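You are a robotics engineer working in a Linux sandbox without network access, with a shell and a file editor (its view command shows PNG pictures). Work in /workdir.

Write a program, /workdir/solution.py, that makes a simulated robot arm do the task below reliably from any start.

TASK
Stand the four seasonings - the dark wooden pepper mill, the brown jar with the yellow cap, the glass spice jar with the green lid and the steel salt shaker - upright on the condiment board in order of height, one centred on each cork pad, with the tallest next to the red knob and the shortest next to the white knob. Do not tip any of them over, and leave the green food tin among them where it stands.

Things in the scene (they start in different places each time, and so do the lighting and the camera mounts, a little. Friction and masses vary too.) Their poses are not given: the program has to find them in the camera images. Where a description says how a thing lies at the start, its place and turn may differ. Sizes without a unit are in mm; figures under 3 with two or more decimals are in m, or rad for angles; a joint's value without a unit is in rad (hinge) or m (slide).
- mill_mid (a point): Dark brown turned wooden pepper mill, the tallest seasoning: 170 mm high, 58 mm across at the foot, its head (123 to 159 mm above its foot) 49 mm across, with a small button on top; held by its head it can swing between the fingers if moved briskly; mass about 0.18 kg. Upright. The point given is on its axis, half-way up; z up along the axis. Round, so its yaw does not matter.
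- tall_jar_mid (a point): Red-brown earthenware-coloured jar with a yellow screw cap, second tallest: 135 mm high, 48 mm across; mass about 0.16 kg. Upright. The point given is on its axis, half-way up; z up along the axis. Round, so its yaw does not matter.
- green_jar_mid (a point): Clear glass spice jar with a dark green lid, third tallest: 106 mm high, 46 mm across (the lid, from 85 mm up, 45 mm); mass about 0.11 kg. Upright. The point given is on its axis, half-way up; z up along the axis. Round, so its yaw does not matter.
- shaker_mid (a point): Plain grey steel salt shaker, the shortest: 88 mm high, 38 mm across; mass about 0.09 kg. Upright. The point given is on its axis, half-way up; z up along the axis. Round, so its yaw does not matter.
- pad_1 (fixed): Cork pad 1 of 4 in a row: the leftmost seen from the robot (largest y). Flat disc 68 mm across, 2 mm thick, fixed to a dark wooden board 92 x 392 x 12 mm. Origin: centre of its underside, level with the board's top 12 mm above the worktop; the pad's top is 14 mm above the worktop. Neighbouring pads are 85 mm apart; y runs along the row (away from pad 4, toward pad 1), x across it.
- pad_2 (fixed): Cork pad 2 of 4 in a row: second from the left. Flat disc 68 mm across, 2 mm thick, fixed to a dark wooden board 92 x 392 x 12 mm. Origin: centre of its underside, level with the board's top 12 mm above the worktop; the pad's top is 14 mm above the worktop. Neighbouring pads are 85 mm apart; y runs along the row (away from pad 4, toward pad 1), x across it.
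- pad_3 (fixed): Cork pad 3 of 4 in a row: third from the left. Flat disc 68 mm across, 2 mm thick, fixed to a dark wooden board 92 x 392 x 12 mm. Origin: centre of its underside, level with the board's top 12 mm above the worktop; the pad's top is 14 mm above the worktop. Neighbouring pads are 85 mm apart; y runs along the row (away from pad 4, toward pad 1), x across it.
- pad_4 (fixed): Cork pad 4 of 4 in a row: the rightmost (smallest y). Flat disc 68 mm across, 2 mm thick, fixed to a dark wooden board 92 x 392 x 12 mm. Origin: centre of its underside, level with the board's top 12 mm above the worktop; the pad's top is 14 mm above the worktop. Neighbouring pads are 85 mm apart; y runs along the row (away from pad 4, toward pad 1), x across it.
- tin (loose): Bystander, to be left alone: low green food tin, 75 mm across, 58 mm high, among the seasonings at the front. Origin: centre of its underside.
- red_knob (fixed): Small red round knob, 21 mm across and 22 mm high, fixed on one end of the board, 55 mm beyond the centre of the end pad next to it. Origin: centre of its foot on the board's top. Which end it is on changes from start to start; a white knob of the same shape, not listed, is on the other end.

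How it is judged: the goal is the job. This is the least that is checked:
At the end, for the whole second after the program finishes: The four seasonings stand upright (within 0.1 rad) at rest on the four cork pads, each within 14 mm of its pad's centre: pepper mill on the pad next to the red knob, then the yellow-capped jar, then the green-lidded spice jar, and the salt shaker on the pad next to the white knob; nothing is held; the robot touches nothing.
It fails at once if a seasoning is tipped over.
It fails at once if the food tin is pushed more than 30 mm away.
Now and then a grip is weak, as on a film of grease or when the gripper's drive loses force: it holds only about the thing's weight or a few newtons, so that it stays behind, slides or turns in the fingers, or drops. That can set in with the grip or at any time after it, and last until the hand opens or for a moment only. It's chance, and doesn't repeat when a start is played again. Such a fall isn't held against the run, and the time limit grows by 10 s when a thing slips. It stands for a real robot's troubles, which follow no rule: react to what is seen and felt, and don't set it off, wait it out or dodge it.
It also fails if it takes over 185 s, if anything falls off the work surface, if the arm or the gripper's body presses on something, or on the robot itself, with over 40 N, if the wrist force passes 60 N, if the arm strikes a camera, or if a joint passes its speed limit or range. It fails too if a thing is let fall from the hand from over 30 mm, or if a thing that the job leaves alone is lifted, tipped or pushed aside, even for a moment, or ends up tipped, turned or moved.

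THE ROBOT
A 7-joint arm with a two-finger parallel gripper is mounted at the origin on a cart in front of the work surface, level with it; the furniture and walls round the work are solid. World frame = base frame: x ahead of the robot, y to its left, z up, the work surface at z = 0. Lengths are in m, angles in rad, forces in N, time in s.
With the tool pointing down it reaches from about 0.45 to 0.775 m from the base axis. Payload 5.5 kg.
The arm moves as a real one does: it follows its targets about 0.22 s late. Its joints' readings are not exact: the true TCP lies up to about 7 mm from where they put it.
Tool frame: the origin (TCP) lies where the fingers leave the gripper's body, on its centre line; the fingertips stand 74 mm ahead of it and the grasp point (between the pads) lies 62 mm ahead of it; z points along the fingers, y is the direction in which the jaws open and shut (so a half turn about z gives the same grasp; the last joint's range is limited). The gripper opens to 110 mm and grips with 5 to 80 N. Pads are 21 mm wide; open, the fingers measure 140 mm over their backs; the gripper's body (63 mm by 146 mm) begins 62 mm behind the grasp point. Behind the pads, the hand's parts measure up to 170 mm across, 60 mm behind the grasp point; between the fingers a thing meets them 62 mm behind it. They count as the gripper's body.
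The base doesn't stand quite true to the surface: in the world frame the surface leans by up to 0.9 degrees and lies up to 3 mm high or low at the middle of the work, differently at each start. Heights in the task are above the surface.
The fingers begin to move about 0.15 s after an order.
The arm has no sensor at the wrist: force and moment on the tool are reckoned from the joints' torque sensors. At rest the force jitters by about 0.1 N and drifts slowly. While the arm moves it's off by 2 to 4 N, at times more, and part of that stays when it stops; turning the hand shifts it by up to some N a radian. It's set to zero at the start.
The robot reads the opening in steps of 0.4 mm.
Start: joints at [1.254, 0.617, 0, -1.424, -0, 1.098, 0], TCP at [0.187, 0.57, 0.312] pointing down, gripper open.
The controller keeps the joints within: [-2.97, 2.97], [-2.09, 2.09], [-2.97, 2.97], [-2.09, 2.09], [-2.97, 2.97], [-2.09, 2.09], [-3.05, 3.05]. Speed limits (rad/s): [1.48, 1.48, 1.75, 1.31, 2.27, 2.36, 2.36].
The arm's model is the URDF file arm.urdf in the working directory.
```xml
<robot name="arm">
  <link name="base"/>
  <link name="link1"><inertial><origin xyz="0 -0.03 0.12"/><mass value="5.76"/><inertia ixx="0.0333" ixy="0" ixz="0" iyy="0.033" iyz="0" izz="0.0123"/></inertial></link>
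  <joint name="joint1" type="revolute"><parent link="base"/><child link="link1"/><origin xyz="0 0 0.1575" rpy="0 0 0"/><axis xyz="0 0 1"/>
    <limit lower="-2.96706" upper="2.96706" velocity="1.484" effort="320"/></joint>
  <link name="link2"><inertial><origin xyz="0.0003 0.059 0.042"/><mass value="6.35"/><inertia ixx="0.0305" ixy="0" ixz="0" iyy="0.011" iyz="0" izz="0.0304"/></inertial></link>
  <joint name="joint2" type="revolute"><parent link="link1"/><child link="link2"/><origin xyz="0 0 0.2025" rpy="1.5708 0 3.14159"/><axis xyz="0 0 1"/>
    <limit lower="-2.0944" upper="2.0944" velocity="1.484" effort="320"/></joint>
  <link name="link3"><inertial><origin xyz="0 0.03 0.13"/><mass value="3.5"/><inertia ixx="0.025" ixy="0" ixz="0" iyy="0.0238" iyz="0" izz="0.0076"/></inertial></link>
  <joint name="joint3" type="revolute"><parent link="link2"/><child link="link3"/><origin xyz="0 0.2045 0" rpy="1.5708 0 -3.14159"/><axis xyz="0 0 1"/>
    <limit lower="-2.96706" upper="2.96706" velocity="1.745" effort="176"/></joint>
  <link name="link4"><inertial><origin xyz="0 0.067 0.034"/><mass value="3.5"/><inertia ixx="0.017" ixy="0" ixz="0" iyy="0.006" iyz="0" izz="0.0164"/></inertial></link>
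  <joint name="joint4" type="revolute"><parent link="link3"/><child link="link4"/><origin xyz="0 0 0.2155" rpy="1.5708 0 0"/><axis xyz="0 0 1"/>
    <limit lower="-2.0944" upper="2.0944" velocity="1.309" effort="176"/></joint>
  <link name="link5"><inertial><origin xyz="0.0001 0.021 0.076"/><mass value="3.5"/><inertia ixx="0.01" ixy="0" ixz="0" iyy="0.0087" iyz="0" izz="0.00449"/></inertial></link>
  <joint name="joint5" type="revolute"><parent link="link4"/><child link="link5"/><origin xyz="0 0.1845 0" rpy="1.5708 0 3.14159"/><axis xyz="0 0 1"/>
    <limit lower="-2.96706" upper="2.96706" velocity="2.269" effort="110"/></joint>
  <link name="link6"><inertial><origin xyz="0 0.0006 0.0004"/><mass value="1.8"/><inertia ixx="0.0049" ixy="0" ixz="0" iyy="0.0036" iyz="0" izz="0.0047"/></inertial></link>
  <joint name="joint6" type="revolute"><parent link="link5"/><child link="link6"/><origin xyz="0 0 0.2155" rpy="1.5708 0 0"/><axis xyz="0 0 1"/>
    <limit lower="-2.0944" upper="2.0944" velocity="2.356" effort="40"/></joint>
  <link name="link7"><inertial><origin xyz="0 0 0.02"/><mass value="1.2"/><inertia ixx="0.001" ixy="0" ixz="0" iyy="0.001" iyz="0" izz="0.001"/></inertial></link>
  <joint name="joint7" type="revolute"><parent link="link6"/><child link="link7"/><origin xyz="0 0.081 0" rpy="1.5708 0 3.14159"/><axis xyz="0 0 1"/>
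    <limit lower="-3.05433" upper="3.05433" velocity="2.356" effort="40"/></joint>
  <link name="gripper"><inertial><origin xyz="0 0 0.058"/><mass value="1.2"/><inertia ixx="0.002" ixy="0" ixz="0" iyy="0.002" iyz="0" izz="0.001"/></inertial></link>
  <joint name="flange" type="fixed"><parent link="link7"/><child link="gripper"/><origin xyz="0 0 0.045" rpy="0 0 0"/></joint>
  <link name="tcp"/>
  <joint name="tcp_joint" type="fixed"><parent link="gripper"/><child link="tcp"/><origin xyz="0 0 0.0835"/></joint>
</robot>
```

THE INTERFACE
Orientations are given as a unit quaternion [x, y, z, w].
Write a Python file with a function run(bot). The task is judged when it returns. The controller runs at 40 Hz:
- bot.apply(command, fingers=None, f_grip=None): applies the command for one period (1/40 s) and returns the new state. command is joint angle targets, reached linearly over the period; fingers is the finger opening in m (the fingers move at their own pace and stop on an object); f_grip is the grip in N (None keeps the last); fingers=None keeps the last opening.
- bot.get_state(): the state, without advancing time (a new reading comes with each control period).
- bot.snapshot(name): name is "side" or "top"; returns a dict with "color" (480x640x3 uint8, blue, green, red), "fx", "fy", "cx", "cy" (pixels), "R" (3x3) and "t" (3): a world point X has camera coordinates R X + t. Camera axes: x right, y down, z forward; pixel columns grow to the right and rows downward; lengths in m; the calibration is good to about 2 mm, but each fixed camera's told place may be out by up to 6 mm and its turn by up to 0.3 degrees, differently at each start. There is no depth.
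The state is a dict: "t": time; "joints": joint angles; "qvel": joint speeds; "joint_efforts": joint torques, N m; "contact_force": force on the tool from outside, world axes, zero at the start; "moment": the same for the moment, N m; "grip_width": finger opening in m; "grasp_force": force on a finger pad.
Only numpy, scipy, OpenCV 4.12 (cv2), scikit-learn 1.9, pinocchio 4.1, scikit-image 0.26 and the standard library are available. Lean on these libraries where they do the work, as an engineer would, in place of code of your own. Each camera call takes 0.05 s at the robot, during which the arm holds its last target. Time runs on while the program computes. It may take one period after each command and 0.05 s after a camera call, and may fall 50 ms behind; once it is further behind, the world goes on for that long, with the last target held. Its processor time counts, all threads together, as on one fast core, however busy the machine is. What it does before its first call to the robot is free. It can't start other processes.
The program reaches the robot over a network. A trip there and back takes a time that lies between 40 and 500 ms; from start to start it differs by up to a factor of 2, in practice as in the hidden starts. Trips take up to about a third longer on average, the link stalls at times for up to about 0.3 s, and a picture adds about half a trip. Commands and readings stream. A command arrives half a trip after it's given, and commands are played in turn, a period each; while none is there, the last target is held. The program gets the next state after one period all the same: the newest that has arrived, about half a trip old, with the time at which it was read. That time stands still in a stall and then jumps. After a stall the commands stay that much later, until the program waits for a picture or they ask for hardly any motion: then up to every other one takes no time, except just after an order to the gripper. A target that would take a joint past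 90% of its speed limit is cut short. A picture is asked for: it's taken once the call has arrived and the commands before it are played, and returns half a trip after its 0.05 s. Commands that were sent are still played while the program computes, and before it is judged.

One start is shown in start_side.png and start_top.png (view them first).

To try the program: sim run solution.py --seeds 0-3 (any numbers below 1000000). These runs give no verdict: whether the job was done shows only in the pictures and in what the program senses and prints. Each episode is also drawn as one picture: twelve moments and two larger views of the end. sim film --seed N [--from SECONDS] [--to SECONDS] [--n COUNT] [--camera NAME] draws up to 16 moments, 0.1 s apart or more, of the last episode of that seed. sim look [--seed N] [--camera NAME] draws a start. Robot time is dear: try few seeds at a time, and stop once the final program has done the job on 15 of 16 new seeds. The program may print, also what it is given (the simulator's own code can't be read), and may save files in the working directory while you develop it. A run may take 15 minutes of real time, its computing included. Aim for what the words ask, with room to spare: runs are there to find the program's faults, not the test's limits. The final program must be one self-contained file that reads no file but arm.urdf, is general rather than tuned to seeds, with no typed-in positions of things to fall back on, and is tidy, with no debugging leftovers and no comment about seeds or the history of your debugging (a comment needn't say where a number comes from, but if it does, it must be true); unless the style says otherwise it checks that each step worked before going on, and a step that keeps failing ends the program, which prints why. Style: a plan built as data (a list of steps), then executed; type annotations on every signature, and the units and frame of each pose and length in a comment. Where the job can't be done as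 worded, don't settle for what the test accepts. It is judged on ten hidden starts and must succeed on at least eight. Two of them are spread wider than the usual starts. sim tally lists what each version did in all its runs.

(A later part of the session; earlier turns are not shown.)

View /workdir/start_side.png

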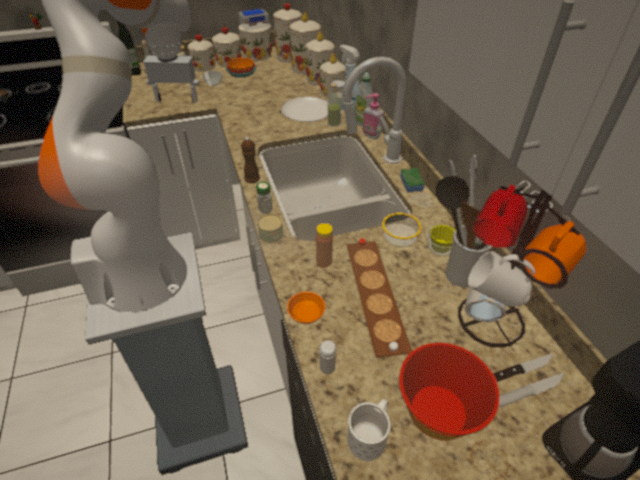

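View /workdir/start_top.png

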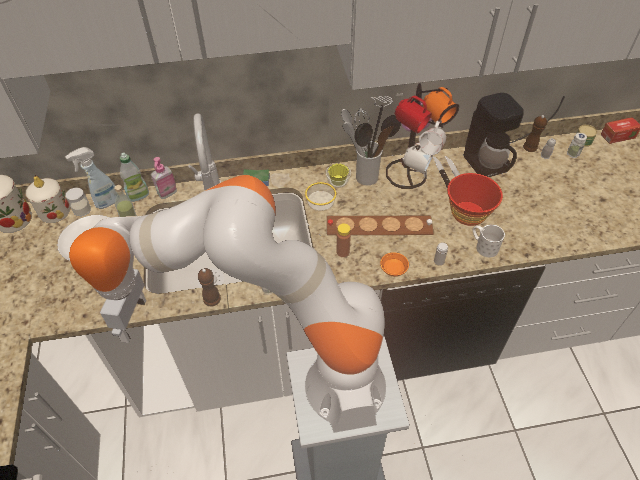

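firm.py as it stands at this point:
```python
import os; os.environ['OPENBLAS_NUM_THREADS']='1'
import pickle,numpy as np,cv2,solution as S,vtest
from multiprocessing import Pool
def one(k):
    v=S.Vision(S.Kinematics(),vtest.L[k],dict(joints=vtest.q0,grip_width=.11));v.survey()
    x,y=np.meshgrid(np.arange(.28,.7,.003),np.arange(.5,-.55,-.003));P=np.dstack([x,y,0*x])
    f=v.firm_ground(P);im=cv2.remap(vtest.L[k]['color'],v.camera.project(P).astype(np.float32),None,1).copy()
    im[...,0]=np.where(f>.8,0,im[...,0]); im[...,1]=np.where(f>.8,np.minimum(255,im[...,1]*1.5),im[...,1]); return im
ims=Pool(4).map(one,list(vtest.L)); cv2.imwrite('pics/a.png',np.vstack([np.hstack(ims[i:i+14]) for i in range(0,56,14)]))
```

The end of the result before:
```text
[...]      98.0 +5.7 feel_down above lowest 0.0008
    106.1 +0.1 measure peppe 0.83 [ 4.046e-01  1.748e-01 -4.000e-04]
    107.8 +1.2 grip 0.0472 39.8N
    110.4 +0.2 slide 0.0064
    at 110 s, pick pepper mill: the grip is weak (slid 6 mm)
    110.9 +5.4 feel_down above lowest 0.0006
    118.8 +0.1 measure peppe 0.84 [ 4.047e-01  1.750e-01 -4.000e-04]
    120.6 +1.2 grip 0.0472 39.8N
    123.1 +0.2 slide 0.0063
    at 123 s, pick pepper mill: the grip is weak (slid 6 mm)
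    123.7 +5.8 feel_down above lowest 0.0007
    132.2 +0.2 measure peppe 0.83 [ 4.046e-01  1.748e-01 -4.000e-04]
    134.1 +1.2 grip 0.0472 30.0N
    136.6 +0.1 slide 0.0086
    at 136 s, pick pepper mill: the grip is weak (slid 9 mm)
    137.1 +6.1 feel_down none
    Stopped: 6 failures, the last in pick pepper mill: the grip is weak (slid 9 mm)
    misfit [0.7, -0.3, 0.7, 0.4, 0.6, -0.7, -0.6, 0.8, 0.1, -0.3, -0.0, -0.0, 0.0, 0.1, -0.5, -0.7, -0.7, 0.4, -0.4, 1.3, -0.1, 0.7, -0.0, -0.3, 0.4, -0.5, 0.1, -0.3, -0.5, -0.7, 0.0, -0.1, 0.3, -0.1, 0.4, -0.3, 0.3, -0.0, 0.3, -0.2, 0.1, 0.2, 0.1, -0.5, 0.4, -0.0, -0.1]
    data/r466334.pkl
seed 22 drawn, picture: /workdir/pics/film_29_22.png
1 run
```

```bash
cd /workdir && cat > sl.py <<'E'
import sys,pickle,numpy as np,cv2,solution as S,replay
ims=[]
f0=S.Vision.slide
class Stop(Exception): pass
def sl(v,p,sh,foot):
    r=f0(v,p,sh,foot); print(sh.name,round(r,4))
    if r>.005:
        u=v.camera.project(foot).astype(int); cut=lambda im:cv2.resize(np.uint8(np.clip(im,0,255))[u[1]-70:u[1]+20,u[0]-25:u[0]+25],None,fx=8,fy=8,interpolation=cv2.INTER_CUBIC)
        a=cut(p.image); b=a.copy()
        for pts,_ in v.patches(p,{sh:foot}): cv2.polylines(b,[cv2.convexHull(np.int32((v.camera.project(pts)-u+[25,70]+.5)*8))],True,(0,255,0),1)
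        cv2.imwrite('pics/a.png',np.hstack([a,b,cut(v.backdrop(np.ones((480,640),bool))),cut(v.first.image)])); raise Stop
    return r
S.Vision.slide=sl
try: replay.job_at_end(sys.argv[1])
except Stop: pass
E
python sl.py data/r466334.pkl
```

View /workdir/pics/a.png

```text
salt shaker 0.0002
salt shaker 0.0018
salt shaker: 1.1 mm from its pad's centre
yellow-capped jar 0.0006
yellow-capped jar -0.0002
yellow-capped jar: 0.7 mm from its pad's centre
pepper mill 0.0063
```

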